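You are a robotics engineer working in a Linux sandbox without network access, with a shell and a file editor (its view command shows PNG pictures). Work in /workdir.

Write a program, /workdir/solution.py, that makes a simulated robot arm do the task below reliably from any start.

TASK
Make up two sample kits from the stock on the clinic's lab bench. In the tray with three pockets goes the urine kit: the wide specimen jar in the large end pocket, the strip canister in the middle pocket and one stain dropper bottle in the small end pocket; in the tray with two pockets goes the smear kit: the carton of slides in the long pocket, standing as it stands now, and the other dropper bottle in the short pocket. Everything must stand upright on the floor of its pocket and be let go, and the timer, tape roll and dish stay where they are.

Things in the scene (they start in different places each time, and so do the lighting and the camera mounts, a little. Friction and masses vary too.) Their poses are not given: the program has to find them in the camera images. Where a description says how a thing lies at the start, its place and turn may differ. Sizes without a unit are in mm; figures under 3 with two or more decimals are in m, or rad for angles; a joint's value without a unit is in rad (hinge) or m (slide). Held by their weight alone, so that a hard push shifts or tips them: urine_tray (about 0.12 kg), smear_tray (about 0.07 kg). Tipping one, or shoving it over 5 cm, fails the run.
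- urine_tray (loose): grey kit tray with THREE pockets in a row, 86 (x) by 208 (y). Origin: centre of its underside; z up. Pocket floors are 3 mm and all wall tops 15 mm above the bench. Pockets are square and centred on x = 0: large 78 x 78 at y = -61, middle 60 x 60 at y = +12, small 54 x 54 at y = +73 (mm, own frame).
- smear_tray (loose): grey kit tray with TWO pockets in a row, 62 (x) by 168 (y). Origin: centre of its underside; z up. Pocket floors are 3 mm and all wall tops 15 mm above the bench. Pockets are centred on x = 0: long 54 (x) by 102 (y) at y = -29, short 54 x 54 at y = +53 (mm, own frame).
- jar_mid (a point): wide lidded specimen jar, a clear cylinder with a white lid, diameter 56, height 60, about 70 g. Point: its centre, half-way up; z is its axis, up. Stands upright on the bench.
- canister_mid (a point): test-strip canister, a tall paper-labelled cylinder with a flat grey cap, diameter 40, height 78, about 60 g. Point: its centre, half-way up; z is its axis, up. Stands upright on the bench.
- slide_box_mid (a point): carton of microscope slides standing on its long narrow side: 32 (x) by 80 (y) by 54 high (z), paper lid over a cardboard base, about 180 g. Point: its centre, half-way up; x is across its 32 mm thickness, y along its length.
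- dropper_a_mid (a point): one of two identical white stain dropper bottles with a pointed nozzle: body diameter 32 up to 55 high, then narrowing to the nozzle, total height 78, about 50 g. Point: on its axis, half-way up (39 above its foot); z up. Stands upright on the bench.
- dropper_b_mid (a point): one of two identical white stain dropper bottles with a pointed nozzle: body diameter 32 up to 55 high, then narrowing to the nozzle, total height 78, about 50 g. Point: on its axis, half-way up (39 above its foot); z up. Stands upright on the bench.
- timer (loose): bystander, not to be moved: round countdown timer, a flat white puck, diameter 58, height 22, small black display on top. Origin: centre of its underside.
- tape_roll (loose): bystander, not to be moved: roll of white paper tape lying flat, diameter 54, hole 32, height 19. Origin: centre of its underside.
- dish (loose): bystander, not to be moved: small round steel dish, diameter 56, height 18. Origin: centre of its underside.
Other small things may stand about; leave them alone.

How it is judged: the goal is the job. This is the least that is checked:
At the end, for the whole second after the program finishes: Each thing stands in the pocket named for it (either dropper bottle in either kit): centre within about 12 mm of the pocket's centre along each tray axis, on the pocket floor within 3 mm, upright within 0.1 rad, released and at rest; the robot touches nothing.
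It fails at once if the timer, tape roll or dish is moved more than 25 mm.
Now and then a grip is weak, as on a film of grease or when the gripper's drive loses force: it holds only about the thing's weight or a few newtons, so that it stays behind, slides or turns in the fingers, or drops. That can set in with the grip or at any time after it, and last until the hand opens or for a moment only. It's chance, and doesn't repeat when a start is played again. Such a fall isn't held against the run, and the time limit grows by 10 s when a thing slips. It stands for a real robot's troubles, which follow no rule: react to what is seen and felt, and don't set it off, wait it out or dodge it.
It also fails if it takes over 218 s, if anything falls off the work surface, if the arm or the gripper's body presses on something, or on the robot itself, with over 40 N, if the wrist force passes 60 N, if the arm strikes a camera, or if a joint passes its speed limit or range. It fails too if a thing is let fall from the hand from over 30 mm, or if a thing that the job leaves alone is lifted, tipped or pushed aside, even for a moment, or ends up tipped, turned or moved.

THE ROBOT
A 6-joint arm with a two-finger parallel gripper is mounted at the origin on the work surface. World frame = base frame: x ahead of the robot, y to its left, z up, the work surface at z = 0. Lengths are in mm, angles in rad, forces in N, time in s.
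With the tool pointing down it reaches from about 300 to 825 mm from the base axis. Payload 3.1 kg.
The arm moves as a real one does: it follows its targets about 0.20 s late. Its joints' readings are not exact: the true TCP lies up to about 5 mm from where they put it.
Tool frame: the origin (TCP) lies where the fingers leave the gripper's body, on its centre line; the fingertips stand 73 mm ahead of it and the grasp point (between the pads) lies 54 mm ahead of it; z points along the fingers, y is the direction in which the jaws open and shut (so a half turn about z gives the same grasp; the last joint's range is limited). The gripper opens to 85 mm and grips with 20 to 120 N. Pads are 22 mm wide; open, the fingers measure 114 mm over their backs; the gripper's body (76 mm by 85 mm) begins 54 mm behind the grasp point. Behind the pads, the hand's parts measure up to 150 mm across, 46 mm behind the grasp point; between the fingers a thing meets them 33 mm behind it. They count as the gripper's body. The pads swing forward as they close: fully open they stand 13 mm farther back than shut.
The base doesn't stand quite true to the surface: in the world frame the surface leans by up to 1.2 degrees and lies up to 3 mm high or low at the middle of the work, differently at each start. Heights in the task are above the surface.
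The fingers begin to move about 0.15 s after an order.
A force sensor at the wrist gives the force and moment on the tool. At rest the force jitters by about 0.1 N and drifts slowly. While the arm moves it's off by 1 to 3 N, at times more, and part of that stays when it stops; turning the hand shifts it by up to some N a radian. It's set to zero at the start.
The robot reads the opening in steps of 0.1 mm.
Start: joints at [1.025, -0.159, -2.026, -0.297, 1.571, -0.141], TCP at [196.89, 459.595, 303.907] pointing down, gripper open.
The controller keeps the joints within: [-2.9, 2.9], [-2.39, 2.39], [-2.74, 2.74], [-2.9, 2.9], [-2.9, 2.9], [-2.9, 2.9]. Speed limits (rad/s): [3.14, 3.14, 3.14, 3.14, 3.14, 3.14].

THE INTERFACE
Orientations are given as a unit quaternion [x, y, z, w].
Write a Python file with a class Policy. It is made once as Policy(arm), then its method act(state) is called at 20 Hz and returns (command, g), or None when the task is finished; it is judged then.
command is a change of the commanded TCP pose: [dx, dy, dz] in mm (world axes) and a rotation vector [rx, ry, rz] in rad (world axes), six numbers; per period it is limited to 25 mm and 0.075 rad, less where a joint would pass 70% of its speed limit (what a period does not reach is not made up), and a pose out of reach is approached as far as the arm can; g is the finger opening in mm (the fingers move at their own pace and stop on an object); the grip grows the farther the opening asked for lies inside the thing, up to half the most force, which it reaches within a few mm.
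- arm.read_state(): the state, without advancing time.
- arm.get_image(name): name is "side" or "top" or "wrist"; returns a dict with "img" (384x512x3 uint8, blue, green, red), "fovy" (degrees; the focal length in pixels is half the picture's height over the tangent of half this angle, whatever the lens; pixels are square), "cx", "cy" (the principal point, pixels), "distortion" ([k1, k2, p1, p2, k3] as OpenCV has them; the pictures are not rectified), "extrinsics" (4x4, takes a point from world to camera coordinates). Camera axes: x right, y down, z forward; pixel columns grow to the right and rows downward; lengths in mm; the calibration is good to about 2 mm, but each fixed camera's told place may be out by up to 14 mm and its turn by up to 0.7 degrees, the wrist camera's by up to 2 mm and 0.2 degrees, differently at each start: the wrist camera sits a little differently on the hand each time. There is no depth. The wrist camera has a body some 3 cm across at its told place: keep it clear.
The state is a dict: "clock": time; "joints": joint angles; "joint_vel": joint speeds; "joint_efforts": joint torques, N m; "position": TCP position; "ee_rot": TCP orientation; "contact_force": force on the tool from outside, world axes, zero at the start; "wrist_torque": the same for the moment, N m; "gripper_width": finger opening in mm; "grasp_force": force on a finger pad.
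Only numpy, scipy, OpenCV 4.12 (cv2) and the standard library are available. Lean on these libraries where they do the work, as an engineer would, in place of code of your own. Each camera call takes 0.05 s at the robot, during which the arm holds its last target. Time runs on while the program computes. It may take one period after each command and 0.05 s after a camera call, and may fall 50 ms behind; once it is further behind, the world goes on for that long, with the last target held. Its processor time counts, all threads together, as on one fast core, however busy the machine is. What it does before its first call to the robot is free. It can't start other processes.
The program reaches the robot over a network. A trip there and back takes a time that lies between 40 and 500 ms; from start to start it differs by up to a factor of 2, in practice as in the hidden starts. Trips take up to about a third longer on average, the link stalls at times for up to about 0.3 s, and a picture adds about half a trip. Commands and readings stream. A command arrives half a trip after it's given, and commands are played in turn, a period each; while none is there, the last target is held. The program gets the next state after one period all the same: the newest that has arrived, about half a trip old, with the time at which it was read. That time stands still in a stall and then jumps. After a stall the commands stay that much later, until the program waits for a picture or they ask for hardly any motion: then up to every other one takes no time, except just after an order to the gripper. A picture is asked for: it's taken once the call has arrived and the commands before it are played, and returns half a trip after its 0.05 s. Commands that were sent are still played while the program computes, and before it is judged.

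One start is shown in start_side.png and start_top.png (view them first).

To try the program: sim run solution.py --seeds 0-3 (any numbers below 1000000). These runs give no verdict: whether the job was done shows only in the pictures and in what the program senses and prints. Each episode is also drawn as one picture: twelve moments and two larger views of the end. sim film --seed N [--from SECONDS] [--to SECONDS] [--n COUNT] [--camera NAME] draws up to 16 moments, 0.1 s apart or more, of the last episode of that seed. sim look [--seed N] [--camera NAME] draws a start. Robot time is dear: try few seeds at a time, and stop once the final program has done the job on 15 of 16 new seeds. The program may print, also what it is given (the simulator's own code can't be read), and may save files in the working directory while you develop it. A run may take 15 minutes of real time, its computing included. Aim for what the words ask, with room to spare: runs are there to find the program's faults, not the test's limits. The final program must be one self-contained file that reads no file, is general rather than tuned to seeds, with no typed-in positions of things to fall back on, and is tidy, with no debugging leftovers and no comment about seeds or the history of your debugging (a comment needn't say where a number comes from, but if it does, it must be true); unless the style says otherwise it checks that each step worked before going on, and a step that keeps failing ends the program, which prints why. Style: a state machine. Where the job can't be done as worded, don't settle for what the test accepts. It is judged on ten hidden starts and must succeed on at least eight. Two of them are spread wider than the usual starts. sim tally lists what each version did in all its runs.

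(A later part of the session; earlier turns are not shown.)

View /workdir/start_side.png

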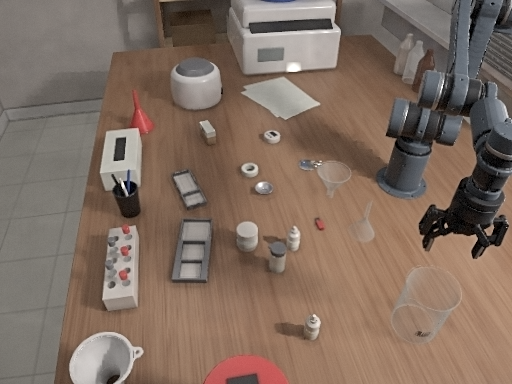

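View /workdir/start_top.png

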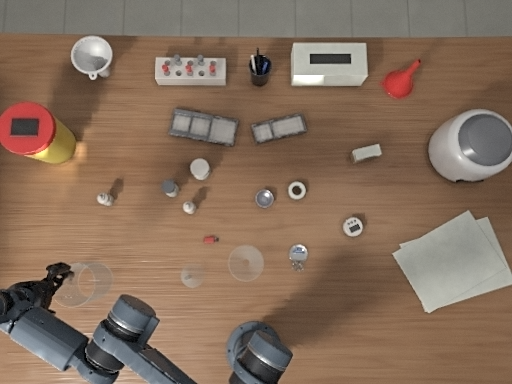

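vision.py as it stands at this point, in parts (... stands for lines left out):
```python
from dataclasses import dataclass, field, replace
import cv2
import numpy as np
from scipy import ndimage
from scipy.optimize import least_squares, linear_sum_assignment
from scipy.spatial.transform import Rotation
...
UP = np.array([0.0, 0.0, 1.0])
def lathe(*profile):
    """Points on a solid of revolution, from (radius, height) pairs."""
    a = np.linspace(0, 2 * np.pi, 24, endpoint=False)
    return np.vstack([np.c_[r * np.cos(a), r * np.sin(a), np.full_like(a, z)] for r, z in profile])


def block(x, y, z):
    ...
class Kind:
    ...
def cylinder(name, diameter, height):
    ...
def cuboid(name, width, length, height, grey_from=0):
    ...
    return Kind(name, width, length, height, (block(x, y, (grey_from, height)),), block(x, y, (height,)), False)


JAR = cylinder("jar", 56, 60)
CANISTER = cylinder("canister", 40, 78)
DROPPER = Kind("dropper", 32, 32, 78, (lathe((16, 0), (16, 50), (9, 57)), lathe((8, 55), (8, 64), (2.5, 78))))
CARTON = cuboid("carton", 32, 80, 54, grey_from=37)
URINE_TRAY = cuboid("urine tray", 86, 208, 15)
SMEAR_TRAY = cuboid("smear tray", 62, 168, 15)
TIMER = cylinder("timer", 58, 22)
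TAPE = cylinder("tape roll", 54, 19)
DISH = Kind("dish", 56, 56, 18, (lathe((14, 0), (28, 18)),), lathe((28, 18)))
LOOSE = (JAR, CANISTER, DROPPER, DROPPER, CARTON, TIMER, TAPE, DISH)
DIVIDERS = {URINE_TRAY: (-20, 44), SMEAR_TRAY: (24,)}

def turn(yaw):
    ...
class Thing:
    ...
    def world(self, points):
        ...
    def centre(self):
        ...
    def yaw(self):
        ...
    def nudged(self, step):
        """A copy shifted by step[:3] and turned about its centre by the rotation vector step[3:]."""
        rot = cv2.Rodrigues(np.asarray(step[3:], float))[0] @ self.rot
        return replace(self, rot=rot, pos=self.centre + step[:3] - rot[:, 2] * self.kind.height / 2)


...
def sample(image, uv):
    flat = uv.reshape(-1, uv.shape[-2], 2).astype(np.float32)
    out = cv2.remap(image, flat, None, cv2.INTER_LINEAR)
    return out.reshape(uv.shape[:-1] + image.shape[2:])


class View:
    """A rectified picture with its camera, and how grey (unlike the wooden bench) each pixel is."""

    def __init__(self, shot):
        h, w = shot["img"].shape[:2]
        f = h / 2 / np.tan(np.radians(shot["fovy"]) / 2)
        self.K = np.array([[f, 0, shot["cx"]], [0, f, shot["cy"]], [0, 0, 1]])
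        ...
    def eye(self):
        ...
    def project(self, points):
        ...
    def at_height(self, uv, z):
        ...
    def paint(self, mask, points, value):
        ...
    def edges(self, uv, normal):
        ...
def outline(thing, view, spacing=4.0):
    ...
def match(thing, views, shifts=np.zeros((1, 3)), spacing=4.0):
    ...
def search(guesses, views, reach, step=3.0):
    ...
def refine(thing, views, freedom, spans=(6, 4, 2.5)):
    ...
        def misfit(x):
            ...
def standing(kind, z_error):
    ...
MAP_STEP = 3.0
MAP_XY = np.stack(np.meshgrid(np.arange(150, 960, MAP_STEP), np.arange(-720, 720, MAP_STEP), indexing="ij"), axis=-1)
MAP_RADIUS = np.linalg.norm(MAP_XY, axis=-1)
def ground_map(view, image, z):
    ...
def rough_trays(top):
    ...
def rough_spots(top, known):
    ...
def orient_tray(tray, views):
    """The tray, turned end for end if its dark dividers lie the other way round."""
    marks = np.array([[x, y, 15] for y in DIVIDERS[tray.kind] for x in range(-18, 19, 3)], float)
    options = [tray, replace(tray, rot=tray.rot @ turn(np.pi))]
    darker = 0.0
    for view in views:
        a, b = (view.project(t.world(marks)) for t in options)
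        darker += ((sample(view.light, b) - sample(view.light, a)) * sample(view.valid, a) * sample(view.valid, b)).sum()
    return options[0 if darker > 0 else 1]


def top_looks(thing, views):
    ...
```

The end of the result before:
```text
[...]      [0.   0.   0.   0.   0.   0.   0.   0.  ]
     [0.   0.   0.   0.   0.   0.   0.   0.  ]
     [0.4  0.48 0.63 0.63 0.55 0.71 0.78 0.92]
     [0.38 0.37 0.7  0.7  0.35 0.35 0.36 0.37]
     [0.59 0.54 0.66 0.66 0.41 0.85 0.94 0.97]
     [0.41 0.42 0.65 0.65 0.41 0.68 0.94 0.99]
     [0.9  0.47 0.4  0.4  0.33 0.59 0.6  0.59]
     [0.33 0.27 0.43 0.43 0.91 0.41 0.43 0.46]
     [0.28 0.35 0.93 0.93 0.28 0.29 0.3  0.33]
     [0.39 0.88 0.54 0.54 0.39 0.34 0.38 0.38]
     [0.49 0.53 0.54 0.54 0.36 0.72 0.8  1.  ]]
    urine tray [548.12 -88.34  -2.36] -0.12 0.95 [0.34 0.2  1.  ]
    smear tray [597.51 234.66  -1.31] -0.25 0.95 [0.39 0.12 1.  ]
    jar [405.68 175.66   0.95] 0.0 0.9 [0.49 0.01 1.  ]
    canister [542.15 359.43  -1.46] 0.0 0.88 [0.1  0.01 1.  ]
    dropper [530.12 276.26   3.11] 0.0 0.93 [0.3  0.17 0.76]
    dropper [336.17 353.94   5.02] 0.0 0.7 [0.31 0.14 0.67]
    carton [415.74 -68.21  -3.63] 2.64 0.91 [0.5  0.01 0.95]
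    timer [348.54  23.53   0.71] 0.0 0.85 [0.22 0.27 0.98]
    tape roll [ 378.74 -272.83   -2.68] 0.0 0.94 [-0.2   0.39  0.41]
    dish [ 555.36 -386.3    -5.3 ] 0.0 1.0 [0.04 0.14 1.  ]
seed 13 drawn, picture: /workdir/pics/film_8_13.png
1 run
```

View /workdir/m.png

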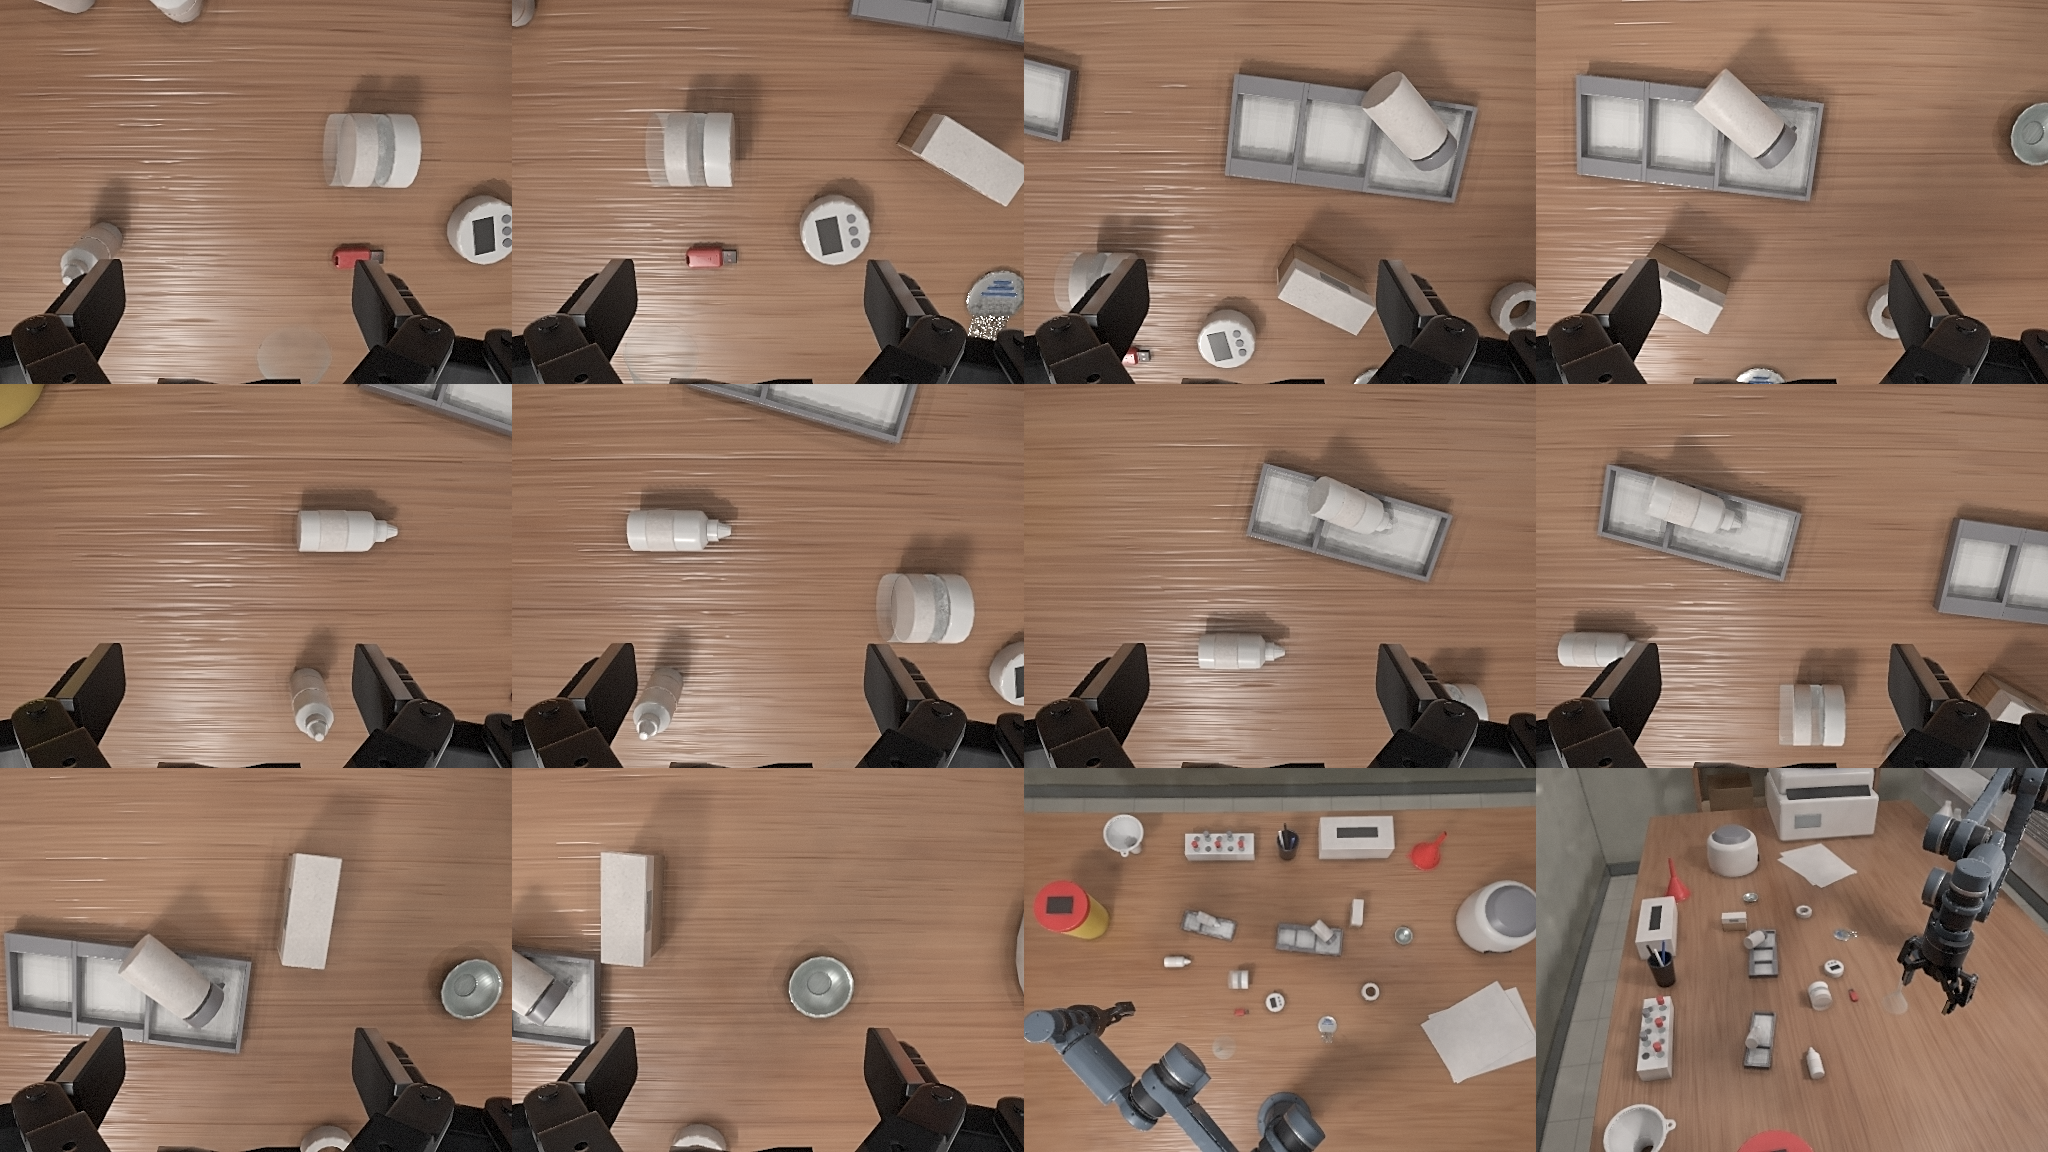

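```bash
cd /workdir; cat > vision.py <<'E'
"""Make up the urine kit and the smear kit from the stock on the bench.

The top camera gives rough places. The wrist camera identifies and locates each thing by fitting
its outline to the edges in the pictures. A state machine then moves the things one at a time,
checks each step, and finds a thing again (standing it up if need be) when it has slipped.
Lengths are in mm, angles in rad, forces in N.
"""
import copy
from dataclasses import dataclass, field, replace
from itertools import product

import cv2
import numpy as np
from scipy import ndimage
from scipy.optimize import least_squares, linear_sum_assignment
from scipy.spatial.transform import Rotation

cv2.setNumThreads(1)
UP = np.array([0.0, 0.0, 1.0])


# ---------------------------------------------------------------- things

def wrap(angle):
    return (angle + np.pi) % (2 * np.pi) - np.pi


def rotation(vector):
    return cv2.Rodrigues(np.asarray(vector, float))[0]


def turn(yaw):
    return rotation(yaw * UP)


def lathe(*profile):
    """Points on a solid of revolution, from (radius, height) pairs."""
    a = np.linspace(0, 2 * np.pi, 24, endpoint=False)
    return np.vstack([np.c_[r * np.cos(a), r * np.sin(a), np.full_like(a, z)] for r, z in profile])


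def block(x, y, z):
    """The points of a grid, from their values on each axis; two values each give the corners of a box."""
    return np.array(list(product(x, y, z)), float)


@dataclass(frozen=True, eq=False)
class Kind:
    """A kind of thing. Its own frame has the origin at the centre of its foot, with z up."""
    name: str
    size: tuple
    round: bool
    parts: tuple              # convex solids that make up what looks grey or white
    rim: np.ndarray           # a level rim that shows as an edge from above
    grip_height: float = 0.0  # where the grasp point goes when it stands upright
    pale_dark: tuple = ()     # two heights that tell its ends apart by their shade
    pockets: tuple = ()       # (y, width, length) of each


def cylinder(name, diameter, height, **rest):
    r = diameter / 2 - 0.3
    return Kind(name, (diameter, diameter, height), True, (lathe((r, 0), (r, height)),), lathe((r, height)), **rest)


def cuboid(name, width, length, height, grey_from=0, **rest):
    x, y = (-width / 2, width / 2), (-length / 2, length / 2)
    return Kind(name, (width, length, height), False, (block(x, y, (grey_from, height)),), block(x, y, (height,)), **rest)


JAR = cylinder("jar", 56, 60, grip_height=42, pale_dark=(54, 5))
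CANISTER = cylinder("canister", 40, 78, grip_height=55, pale_dark=(6, 73))
DROPPER = Kind("dropper", (32, 32, 78), True,
               (lathe((15.5, 0), (15.5, 54), (11, 58)), lathe((8, 58), (8, 66), (3, 78))), lathe((15.5, 54)), 51)
CARTON = cuboid("carton", 32, 80, 54, grey_from=37, grip_height=42)
URINE_TRAY = cuboid("urine tray", 86, 208, 15, pockets=((-61, 78, 78), (12, 60, 60), (73, 54, 54)))
SMEAR_TRAY = cuboid("smear tray", 62, 168, 15, pockets=((-29, 54, 102), (53, 54, 54)))
TIMER = cylinder("timer", 58, 22)
TAPE = cylinder("tape roll", 54, 19)
DISH = Kind("dish", (56, 56, 18), True, (lathe((14, 0), (28, 18)),), lathe((28, 18)))
TRAYS = (URINE_TRAY, SMEAR_TRAY)
STOCK = (JAR, CANISTER, DROPPER, CARTON, DROPPER)  # in the order of the trays' pockets
BYSTANDERS = (TIMER, TAPE, DISH)
POCKET_FLOOR = 3.0


@dataclass(eq=False)
class Thing:
    kind: Kind
    pos: np.ndarray
    rot: np.ndarray = field(default_factory=lambda: np.eye(3))
    score: float = 0.0  # how well it matched the pictures

    def world(self, points):
        return np.asarray(points, float) @ self.rot.T + self.pos

    def own(self, points):
        return (points - self.pos) @ self.rot

    @property
    def centre(self):
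        return self.world([0, 0, self.kind.size[2] / 2])

    @property
    def lean(self):
        return np.arccos(np.clip(self.rot[2, 2], -1, 1))

    def surface(self):
        """Points spread over the cylinder or box that encloses it."""
        w, l, h = self.kind.size
        levels = np.linspace(0, h, 4)
        if self.kind.round:
            return self.world(lathe(*[(w / 2, z) for z in levels])[::2])
        return self.world(block((-w / 2, w / 2), np.linspace(-l / 2, l / 2, 6), levels))

    def distance(self, points):
        """Signed distance of points from the cylinder or box that encloses it."""
        out = np.abs((points - self.centre) @ self.rot)
        if self.kind.round:
            out[..., 0], out[..., 1] = np.hypot(out[..., 0], out[..., 1]), 0
            out = out[..., ::2] - np.array(self.kind.size[::2]) / 2
        else:
            out = out - np.array(self.kind.size) / 2
        return np.linalg.norm(np.maximum(out, 0), axis=-1) + np.minimum(out.max(axis=-1), 0)

    def nudged(self, step):
        """A copy shifted by step[:3] and turned about its centre by the rotation vector step[3:]."""
        rot = rotation(step[3:]) @ self.rot
        return replace(self, rot=rot, pos=self.centre + step[:3] - rot[:, 2] * self.kind.size[2] / 2)

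    def take(self, other):
        self.pos, self.rot, self.score = other.pos, other.rot, other.score


def resting(kind, rot, point):
    """A thing turned by rot, with its centre above a point and its lowest part at that point's height."""
    thing = Thing(kind, np.zeros(3), rot)
    thing.pos = point - np.r_[thing.centre[:2], thing.surface()[:, 2].min()]
    return thing


# ---------------------------------------------------------------- vision

def sample(image, uv):
    out = cv2.remap(image, uv.reshape(-1, uv.shape[-2], 2).astype(np.float32), None, cv2.INTER_LINEAR)
    return out.reshape(uv.shape[:-1] + image.shape[2:])


class View:
    """A rectified picture with its camera, and how grey (unlike the wooden bench) each pixel is."""

    def __init__(self, shot):
        h, w = shot["img"].shape[:2]
        f = h / 2 / np.tan(np.radians(shot["fovy"]) / 2)
        self.K = np.array([[f, 0, shot["cx"]], [0, f, shot["cy"]], [0, 0, 1]])
        self.E = np.array(shot["extrinsics"], float)
        self.eye = -self.E[:3, :3].T @ self.E[:3, 3]
        u, v = cv2.initUndistortRectifyMap(self.K, np.asarray(shot["distortion"], float), None, self.K, (w, h), cv2.CV_32FC1)
        img = cv2.remap(shot["img"].astype(np.float32), u, v, cv2.INTER_LINEAR, borderMode=cv2.BORDER_REPLICATE)
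        self.valid = np.zeros((h, w), np.uint8)
        self.valid[4:-4, 4:-4] = ((u > 3) & (u < w - 4) & (v > 3) & (v < h - 4))[4:-4, 4:-4]
        blue, green, red = cv2.split(cv2.GaussianBlur(img, (0, 0), 0.7))
        warmth = (red - blue) / (red + blue + 10)
        self.warmth = warmth / float(np.percentile(warmth[::4, ::4], 70))
        self.grey = np.clip(1 - self.warmth, 0, 0.9) / 0.9
        self.light = np.log((red + green + blue) / 3 + 10)
        self.slopes = cv2.merge([cv2.Sobel(cv2.GaussianBlur(a, (0, 0), 0.8), cv2.CV_32F, dx, 1 - dx, scale=1 / 8)
                                 for a in (self.grey, self.light) for dx in (1, 0)])

    def project(self, points):
        p = points @ (self.K @ self.E[:3, :3]).T + self.K @ self.E[:3, 3]
        return p[..., :2] / np.maximum(p[..., 2:], 1.0)

    def at_height(self, uv, z):
        ray = np.insert(np.asarray(uv, float), 2, 1, axis=-1) @ np.linalg.inv(self.K).T @ self.E[:3, :3]
        return self.eye + ray * ((z - self.eye[2]) / ray[..., 2:])

    def hull(self, points):
        return cv2.convexHull(np.rint(self.project(points)).astype(np.int32))

    def paint(self, mask, solids, value, margin=0):
        for solid in solids:
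            cv2.fillConvexPoly(mask, self.hull(solid), value)
            if margin:
                cv2.polylines(mask, [self.hull(solid)], True, value, 2 * margin)

    def without(self, things):
        """A copy in which the edges that these things account for are toned down."""
        weight = np.ones(self.valid.shape, np.float32)
        for thing in things:
            if not thing.kind.pockets:
                self.paint(weight, map(thing.world, thing.kind.parts), 0, 3)
            for y, w, l in thing.kind.pockets:
                rims = [block((-w / 2, w / 2), (y - l / 2, y + l / 2), (z,)) for z in (POCKET_FLOOR, thing.kind.size[2])]
                for rim in rims + [thing.kind.rim, thing.kind.parts[0]]:
                    cv2.polylines(weight, [self.hull(thing.world(rim))], True, 0.2, 4)
        view = copy.copy(self)
        view.slopes = self.slopes * weight[..., None]
        return view

    def edges(self, uv, normal):
        """Evidence for an outline at uv: greyness ends there, or brightness changes beside something grey."""
        s = sample(self.slopes, uv)
        fade = -(s[..., 0] * normal[..., 0] + s[..., 1] * normal[..., 1])
        step = np.abs(s[..., 2] * normal[..., 0] + s[..., 3] * normal[..., 1])
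        along = np.abs(s[..., 2] * normal[..., 1] - s[..., 3] * normal[..., 0])
        inside = np.clip(2.5 * sample(self.grey, uv - 3 * normal) - 0.4, 0, 1)
        return (np.maximum(fade, 0) + 1.5 * np.maximum(step - along, 0)) * inside


def outline(thing, view, spacing=4.0):
    """Visible points of a thing's outline (own frame), their outward normals in the picture, and their share."""
    parts = thing.kind.parts
    solids = parts + ((thing.kind.rim,) if thing.own(view.eye)[2] > thing.kind.size[2] else ())
    points, normals, owner, hulls = [], [], [], []
    for k, solid in enumerate(solids):
        uv = view.project(thing.world(solid)).astype(np.float32)
        order = cv2.convexHull(uv, returnPoints=False).ravel()
        hulls.append(uv[order])
        order = np.r_[order, order[0]]
        side = np.diff(uv[order], axis=0)
        size = np.maximum(np.linalg.norm(side, axis=1), 1e-6)
        ends = np.r_[0, np.cumsum(size)]
        count = int(np.clip(ends[-1] / spacing, 8, 480 / spacing))
        s = (np.arange(count) + 0.5) * ends[-1] / count
        i = np.searchsorted(ends, s) - 1
        t = ((s - ends[i]) / size[i])[:, None]
        points.append(solid[order[i]] * (1 - t) + solid[order[i + 1]] * t)
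        normals.append(np.c_[side[i, 1], -side[i, 0]] / size[i, None])
        owner.append(np.full(count, k))
    points, normals, owner = np.vstack(points), np.vstack(normals), np.concatenate(owner)
    uv = view.project(thing.world(points))
    depth = np.array([[cv2.pointPolygonTest(hull, p, True) for p in uv.tolist()] for hull in hulls[:len(parts)]])
    depth[owner == np.arange(len(parts))[:, None]] = -1
    exposed = np.where(owner < len(parts), depth.max(axis=0) < 0, depth[0] > 3)
    seen = exposed & (sample(view.valid, uv) > 0)
    return points[seen], normals[seen], seen.sum() / max(exposed.sum(), 1)


def match(thing, views, shifts=np.zeros((1, 3)), spacing=4.0):
    """How much of a thing's outline shows in the views (0 to 1), for each of several shifts of it."""
    total, weight = np.zeros(len(shifts)), 0.0
    for view in views:
        points, normals, share = outline(thing, view, spacing)
        if share > 0.3:
            uv = view.project(thing.world(points) + shifts[:, None])
            total += share * np.tanh(view.edges(uv, normals) / 0.08).mean(axis=1)
            weight += share
    return total / max(weight, 0.5)


def search(guesses, views, reach, step=3.0):
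    """Each guess moved to its best place on a level grid around it; the best comes first."""
    a = np.arange(-reach, reach + 0.1, step)
    shifts, found = block(a, a, (0,)), []
    for guess in guesses:
        scores = match(guess, views, shifts, 7.0)
        found.append(replace(guess, pos=guess.pos + shifts[scores.argmax()], score=scores.max()))
    return sorted(found, key=lambda t: -t.score)


def refine(thing, views, freedom, spans=(6, 4, 2.5)):
    """Pull a thing's outline onto the nearest edges. Each row of freedom is a likely error, as for nudged()."""
    freedom, x = np.asarray(freedom, float), np.zeros(len(freedom))
    for span in spans:
        now, offsets, pairs = thing.nudged(x @ freedom), np.arange(-span, span + 0.1, 0.5), []
        for view in views:
            points, normals, share = outline(now, view)
            if share > 0.3:
                uv = view.project(now.world(points))
                e = view.edges(uv + offsets[:, None, None] * normals, normals)
                near = np.abs(offsets[:, None] - offsets[e.argmax(axis=0)]) <= 1.5
                peak = (np.maximum(e - 0.7 * e.max(axis=0), 0) + 1e-9) * near
                target = uv + (offsets @ peak / peak.sum(axis=0))[:, None] * normals
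                pairs.append((view, points, normals, target, 0.5 * np.tanh(e.max(axis=0) / 0.08)))

        def misfit(x):
            moved = thing.nudged(x @ freedom)
            gaps = [(w, ((v.project(moved.world(p)) - t) * n).sum(axis=1)) for v, p, n, t, w in pairs]
            return np.concatenate([x] + [w * np.arctan(gap * 3 / span) * span / 3 for w, gap in gaps])

        x = least_squares(misfit, x, max_nfev=5).x
    best = thing.nudged(x @ freedom)
    return replace(best, score=float(match(best, views)[0]))


def standing(kind, height_error):
    """The freedom of a thing that stands on a level surface."""
    return np.diag([10, 10, height_error, 0, 0, 0.2])[[0, 1, 2] if kind.round else [0, 1, 2, 5]]


TUMBLED = np.diag([10, 10, 8, 0.3, 0.3, 0.3])  # the freedom of a thing that may lie or lean anyhow


def relocate(thing, views, reach, height_error=2.0):
    """A standing thing located afresh near its last known place."""
    return refine(search([thing], views, reach)[0], views, standing(thing.kind, height_error))


def paler(views, points, others):
    """By how much (in log brightness) the pictures are paler at some points than at others."""
    total, count = 0.0, 1e-9
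    for view in views:
        a, b = view.project(points), view.project(others)
        seen = sample(view.valid, a) * sample(view.valid, b)
        total += ((sample(view.light, a) - sample(view.light, b)) * seen).sum()
        count += seen.sum()
    return total / count


def orient_tray(tray, views):
    """The tray, turned end for end if its dark dividers lie the other way round."""
    dividers = block(range(-18, 19, 3), [y + l / 2 + 2 for y, _, l in tray.kind.pockets[:-1]], (tray.kind.size[2],))
    turned = replace(tray, rot=tray.rot @ turn(np.pi))
    return tray if paler(views, turned.world(dividers), tray.world(dividers)) > 0 else turned


def orient_lying(thing, views):
    """A lying cylinder, turned end for end if its shades lie the other way round."""
    if not thing.kind.pale_dark or abs(thing.rot[2, 2]) > 0.75:
        return thing
    rings = [thing.world(lathe((thing.kind.size[0] / 2, z))) for z in thing.kind.pale_dark]
    upper = np.argsort(rings[0][:, 2])[-5:]
    right = paler(views, rings[0][upper], rings[1][upper]) > 0
    return thing if right else thing.nudged(np.r_[0, 0, 0, np.pi * thing.rot[:, 0]])


def attitudes(kind, on_tray):
    """Ways in which a dropped thing may have come to rest."""
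    yaws = np.arange(0, 2 * np.pi, np.pi / 12)
    if kind.round:
        pitches = (1.57, 1.2, 1.95) if on_tray else (1.57,)
        rots = [turn(yaw) @ rotation([0, p, 0]) for p in pitches for yaw in (yaws if kind is DROPPER else yaws[:12])]
        return rots + [np.eye(3)] + [turn(yaw) @ rotation([0, 0.3, 0]) for yaw in yaws[::4] if on_tray]
    sides = [turn(yaw) @ rotation(np.pi / 2 * axis) for axis in np.eye(3)[:2] for yaw in yaws]
    return sides + [turn(yaw) for yaw in yaws[:12]]


def locate(kind, views, point, on_tray, reach):
    """The pose, standing or fallen, in which a thing near a point of the bench fits the views best."""
    rests = (POCKET_FLOOR + 3, 15) if on_tray else (0,)
    guesses = [resting(kind, rot, point + z * UP) for rot in attitudes(kind, on_tray) for z in rests]
    found = search(guesses, views, reach, 4.0)
    upright = next(t for t in found if t.lean < 0.01)
    upright = refine(upright, views, standing(kind, 5))
    best = max((refine(t, views, TUMBLED, (8, 5, 4, 2.5)) for t in found[:6]), key=lambda t: t.score)
    return upright if upright.score > best.score - 0.04 else orient_lying(best, views)
E
cat > t5.py <<'E'
from vision import *
exec(open('robot.py').read())
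import pickle,glob,time
np.set_printoptions(precision=2,suppress=True,linewidth=200)
def mk(r):
    v=View(r); v.raw=r
    rot=Rotation.from_quat(r['st']['ee_rot']).as_matrix(); v.rot=rot; v.tcp=r['st']['position']
    v.paint(v.valid,[b@rot.T+v.tcp for b in hand_blocks(r['st']['gripper_width'])],0); return v
def draw(v,things,c=None,sz=170,k=3):
    im=cv2.undistort(v.raw['img'],v.K,np.array(v.raw['distortion'])); im[v.valid==0,0]=160
    u0=v.project(things[0].centre) if c is None else np.array(c,float)
    im=cv2.resize(cv2.getRectSubPix(im,(sz,sz),tuple(map(float,u0))),None,fx=k,fy=k,interpolation=cv2.INTER_CUBIC)
    for t in things:
        p,n,s=outline(t,v)
        for u in v.project(t.world(p)): cv2.circle(im,tuple(np.rint((u-u0)*k+sz*k/2-.5).astype(int)),1,(0,255,0),-1)
        cv2.circle(im,tuple(np.rint((v.project(t.world([0,0,t.kind.size[2]]))-u0)*k+sz*k/2).astype(int)),3,(0,0,255),-1)
    return im
if __name__=='__main__':
    rec,log=pickle.load(open(sorted(glob.glob('data/v2_*'))[-1],'rb'))
    F=[r for r in rec if r['tag'].startswith('find')]
    trays=[Thing(URINE_TRAY,np.array([548.12,-88.34,-2.36]),turn(-.12)),Thing(SMEAR_TRAY,np.array([597.51,234.66,-1.31]),turn(-.25))]
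    out=[]
    for i,kind in enumerate((JAR,CANISTER,DROPPER,DROPPER,CARTON)):
        V=[mk(r) for r in F[2*i:2*i+2]]; g=np.array(eval(F[2*i]['tag'].split(' ',2)[2])); g[2]=-1
        T=[relocate(t,V,9) if i in(1,3) and k==i//2 else t for k,t in enumerate(trays)]
        W=[v.without(T) for v in V]
        t0=time.time(); t=locate(kind,W,g+[0,-20,0]*np.array(i!=3),i in (1,3),48)
        print(kind.name,g,t.centre,t.rot[:,2],t.score,time.time()-t0)
        out+= [draw(v,[t],sz=150) for v in V]
        if i in (1,3):
            for y in (-60,70): print('  decoy',[round(locate(k,[v.without([t]) for v in W],T[i//2].world([0,y,0]),True,36).score,2) for k in (JAR,CANISTER,DROPPER,CARTON)])
    out+=[out[0]*0]*2
    cv2.imwrite('m.png',np.vstack([np.hstack(out[i:i+4]) for i in (0,4,8)]))
    out=[]
    for f,trays in zip(sorted(glob.glob('data/v1_*')),[[([675.93,177.97,-4.35],-.1787),([592.95,-78.25,-5.21],.168)],[([658.85,245.02,-7.03],-.241),([603.28,-89.94,-5.06],-.191)]]):
        rec,log=pickle.load(open(f,'rb'))
        trays=[Thing(k,np.array(p),turn(y)) for k,(p,y) in zip(TRAYS,trays)]
        C=[mk(r) for r in rec if r['tag'].startswith('check')]; K=[mk(r) for r in rec if r['tag'].startswith('carry')]; L=[mk(r) for r in rec if r['tag'].startswith('lift')]
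        for v,kv,lv,kind,k,py,zg in zip(C,K,L,(JAR,CANISTER,DROPPER,DROPPER,CARTON),(0,0,0,1,1),(-61,12,73,53,-29),(42,56,52,52,44)):
            tr=relocate(trays[k],[v],6); t0=Thing(kind,tr.world([0,py,3]),tr.rot)
            w=v.without([tr]); t=relocate(t0,[w],12,0.5)
            print(kind.name,'tray',tr.pos-trays[k].pos,round(tr.score,2),'thing',tr.own(t.pos)-[0,py,3],round(t.score,2))
            out.append(draw(v,[t,tr],sz=200,k=2))
            for hv in (lv,kv):
                h=Thing(kind,hv.tcp+hv.rot[:,2]*(54+zg),hv.rot@DOWN@turn(np.pi/2))
                w=hv.without([tr]) if 0 else hv
                sc=[match(replace(h,pos=h.pos+hv.rot[:,2]*z),[w],np.arange(-4,4.1,1)[:,None]*hv.rot[:,0]).max() for z in range(-6,36,3)]
                r=refine(h,[w],[np.r_[hv.rot[:,0]*3,0,0,0],np.r_[hv.rot[:,1]*2,0,0,0],np.r_[hv.rot[:,2]*4,0,0,0],np.r_[0,0,0,hv.rot[:,1]*.03]],(8,5,3))
                print('    hand',np.array(sc),(r.pos-h.pos)@hv.rot,round(r.lean,2),round(r.score,2))
            out.append(draw(kv,[r],c=(256,280),sz=200,k=2))
    cv2.imwrite('m2.png',np.vstack([np.hstack(out[i:i+5]) for i in (0,5,10,15)]))
E
OMP_NUM_THREADS=1 python3 t5.py
```

View /workdir/m.png

View /workdir/m2.png

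```text
jar [420. 160.  -1.] [418.91 135.88  26.68] [-0.02 -1.   -0.05] 0.8047560453414917 0.18453216552734375
canister [548.12 -88.34  -1.  ] [ 565.91 -132.84   25.43] [-0.68 -0.7  -0.2 ] 0.68801549077034 0.4877655506134033
  decoy [0.33, 0.42, 0.31, 0.43]
  decoy [0.45, 0.43, 0.34, 0.46]
dropper [480. 340.  -1.] [479.56 326.72  18.27] [-0.02 -1.   -0.06] 0.927641749382019 0.2190241813659668
dropper [597.51 234.66  -1.  ] [620.   250.42  36.23] [ 0.24  0.95 -0.22] 0.35820843279361725 0.7305643558502197
  decoy [0.33, 0.34, 0.31, 0.47]
  decoy [0.31, 0.28, 0.3, 0.4]
carton [ 620. -260.   -1.] [ 626.3  -237.66   21.09] [0. 0. 1.] 0.9635785818099976 0.3532896041870117
jar tray [ 0.41 -1.9  -0.39] 0.94 thing [-0.92  2.47 -0.18] 0.58
    hand [0.47 0.55 0.62 0.64 0.55 0.52 0.51 0.42 0.29 0.29 0.3  0.31 0.31 0.32] [-0.55 -0.67  0.49] 0.02 0.8
    hand [0.36 0.41 0.39 0.38 0.4  0.34 0.31 0.27 0.25 0.26 0.27 0.26 0.23 0.23] [ 0.17 -1.16  1.42] 0.01 0.54
canister tray [ 2.2   0.52 -0.48] 1.0 thing [-0.55 -4.85  0.  ] 0.38
    hand [0.46 0.55 0.65 0.68 0.61 0.46 0.38 0.4  0.4  0.36 0.31 0.24 0.2  0.19] [-0.38 -0.54 -2.54] 0.01 0.69
    hand [0.33 0.32 0.44 0.45 0.37 0.32 0.38 0.37 0.33 0.34 0.34 0.24 0.18 0.19] [-0.27  0.31 -1.07] 0.01 0.43
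dropper tray [ 2.   0.2 -0.6] 0.99 thing [-0.89  0.15  0.01] 0.61
    hand [0.46 0.6  0.7  0.76 0.68 0.6  0.52 0.48 0.43 0.34 0.3  0.31 0.31 0.35] [ 0.6  -0.05  1.6 ] 0.01 0.77
    hand [0.25 0.45 0.53 0.54 0.51 0.41 0.32 0.27 0.24 0.26 0.25 0.26 0.24 0.25] [ 1.11 -0.23  2.  ] 0.0 0.58
dropper tray [1.77 0.38 0.73] 0.99 thing [-0.66  0.27 -0.01] 0.64
    hand [0.55 0.7  0.82 0.83 0.74 0.66 0.54 0.48 0.34 0.32 0.32 0.33 0.33 0.34] [-0.4  -0.48  1.22] 0.0 0.89
    hand [0.3  0.46 0.58 0.59 0.54 0.41 0.28 0.21 0.23 0.25 0.27 0.27 0.23 0.24] [ 0.12 -0.14  2.09] 0.01 0.62
carton tray [2.64 1.42 0.65] 0.93 thing [-0.88  1.02 -0.23] 0.92
    hand [0.55 0.6  0.61 0.54 0.57 0.52 0.38 0.42 0.42 0.42 0.37 0.36 0.18 0.14] [-1.82 -1.24  2.69] 0.02 0.77
    hand [0.58 0.48 0.63 0.71 0.71 0.66 0.51 0.44 0.42 0.26 0.27 0.28 0.23 0.18] [-0.31 -1.06 -4.18] 0.0 0.71
jar tray [1.23 3.44 0.35] 0.98 thing [ -8.81 -15.59  -0.  ] 0.24
    hand [0.08 0.08 0.09 0.1  0.11 0.12 0.11 0.1  0.11 0.12 0.12 0.13 0.13 0.14] [ 1.83 -0.01  0.65] 0.0 0.08
    hand [0.07 0.07 0.07 0.08 0.08 0.08 0.08 0.08 0.09 0.09 0.1  0.1  0.11 0.11] [ 2.28 -0.27  0.81] 0.01 0.09
canister tray [1.06 3.6  0.14] 1.0 thing [-0.73 -5.45 -0.1 ] 0.47
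    hand [0.33 0.45 0.56 0.72 0.7  0.57 0.46 0.43 0.5  0.52 0.53 0.5  0.49 0.33] [2.03 0.86 3.19] 0.0 0.87
    hand [0.14 0.23 0.32 0.32 0.32 0.35 0.28 0.28 0.29 0.32 0.33 0.36 0.36 0.3 ] [2.13 1.41 1.9 ] 0.0 0.42
dropper tray [ 3.48  0.26 -0.07] 0.98 thing [-1.37 -0.07 -0.  ] 0.53
    hand [0.45 0.54 0.66 0.7  0.7  0.62 0.53 0.5  0.46 0.38 0.33 0.34 0.36 0.37] [0.47 1.25 1.96] 0.01 0.88
    hand [0.27 0.3  0.34 0.38 0.41 0.35 0.33 0.25 0.22 0.24 0.23 0.23 0.25 0.27] [0.17 1.22 2.36] 0.0 0.52
dropper tray [0.53 3.01 0.56] 1.0 thing [-0.02 -2.34 -0.03] 0.5
    hand [0.58 0.66 0.79 0.77 0.72 0.63 0.5  0.47 0.37 0.33 0.36 0.37 0.36 0.35] [0.05 0.95 0.29] 0.01 0.88
    hand [0.35 0.33 0.35 0.39 0.42 0.41 0.24 0.23 0.23 0.24 0.23 0.25 0.25 0.26] [-0.53  1.72  2.66] 0.01 0.63
carton tray [ 4.62 -0.59  0.41] 0.92 thing [-2.28 -1.39  0.04] 0.72
    hand [0.58 0.57 0.5  0.49 0.6  0.66 0.66 0.43 0.33 0.28 0.25 0.25 0.25 0.24] [0.55 1.39 0.97] 0.02 0.8
    hand [0.55 0.5  0.57 0.61 0.67 0.75 0.58 0.35 0.3  0.25 0.23 0.23 0.24 0.23] [0.23 1.08 0.87] 0.02 0.78
```

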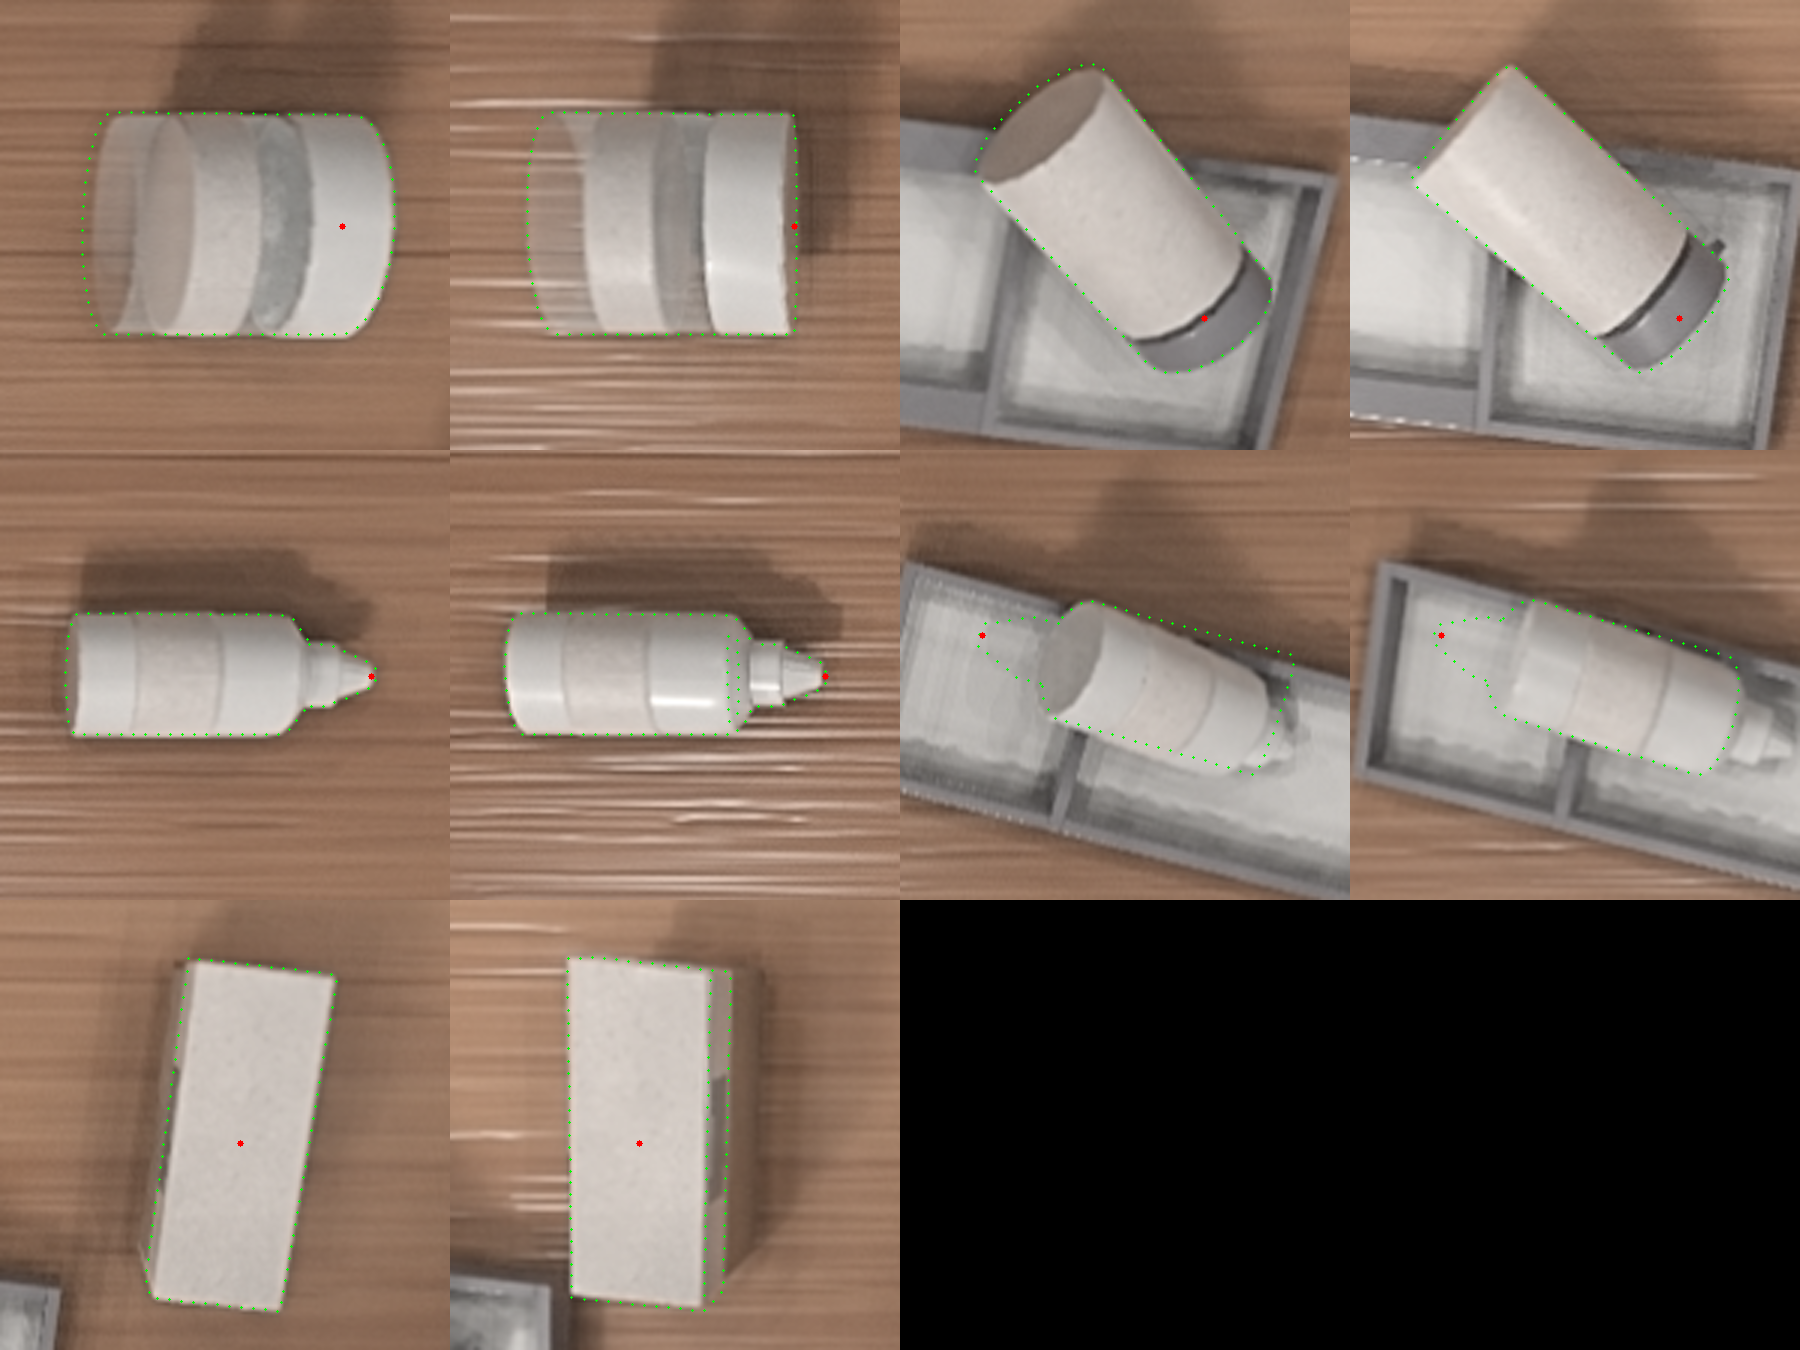

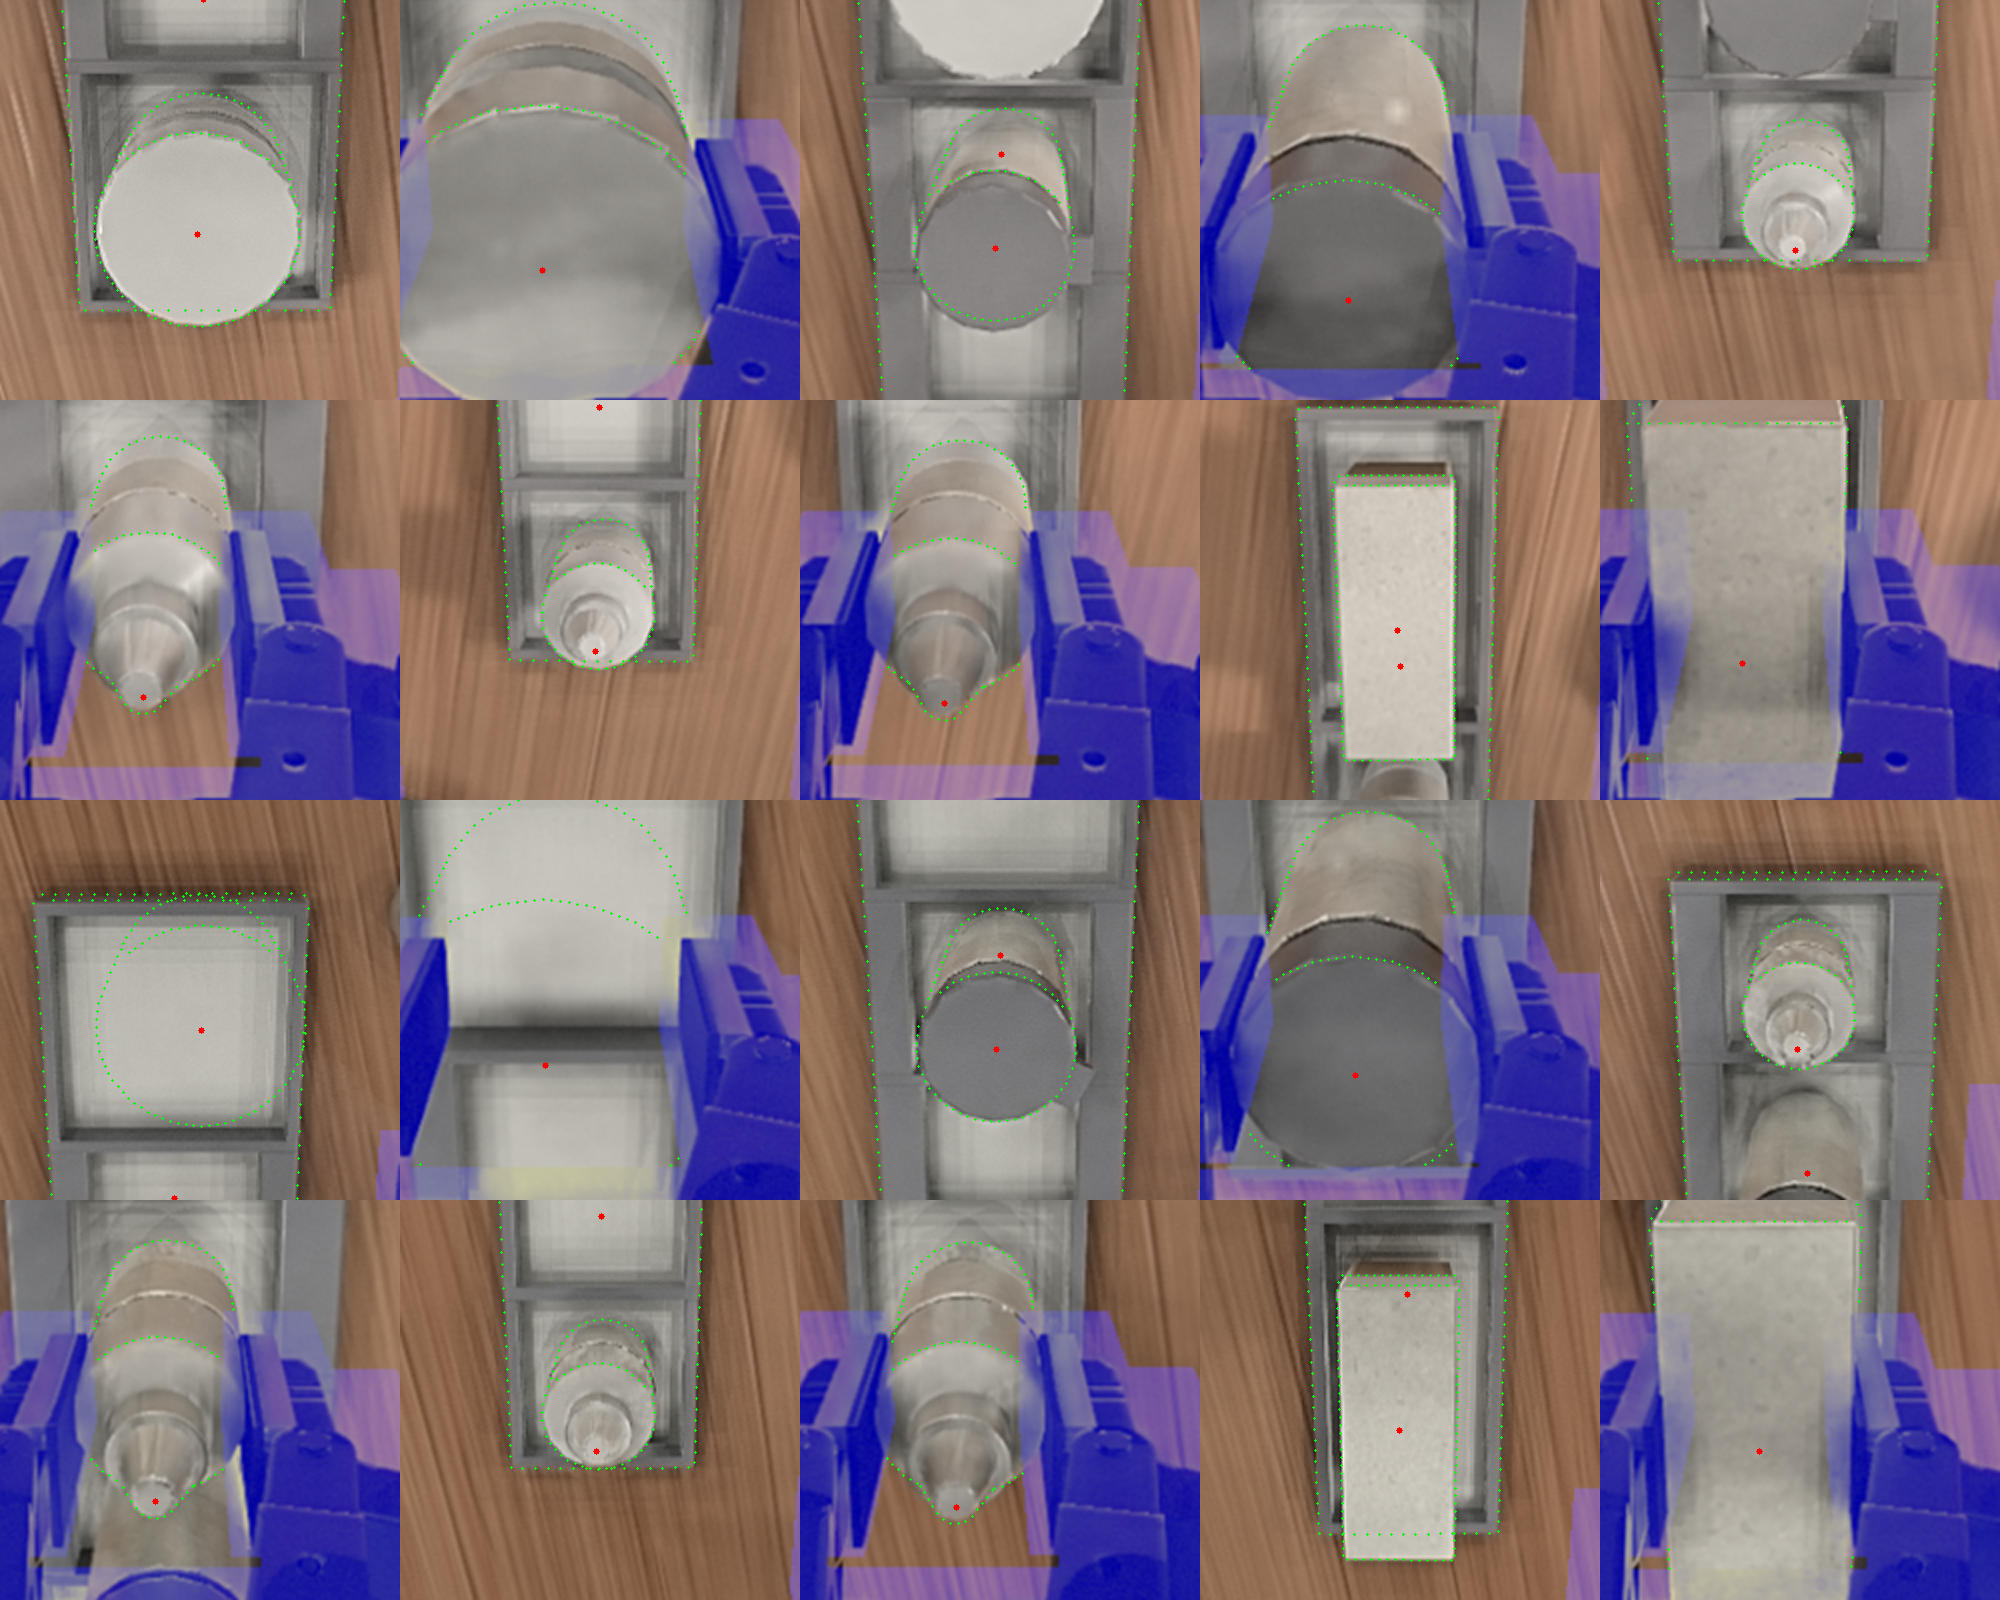

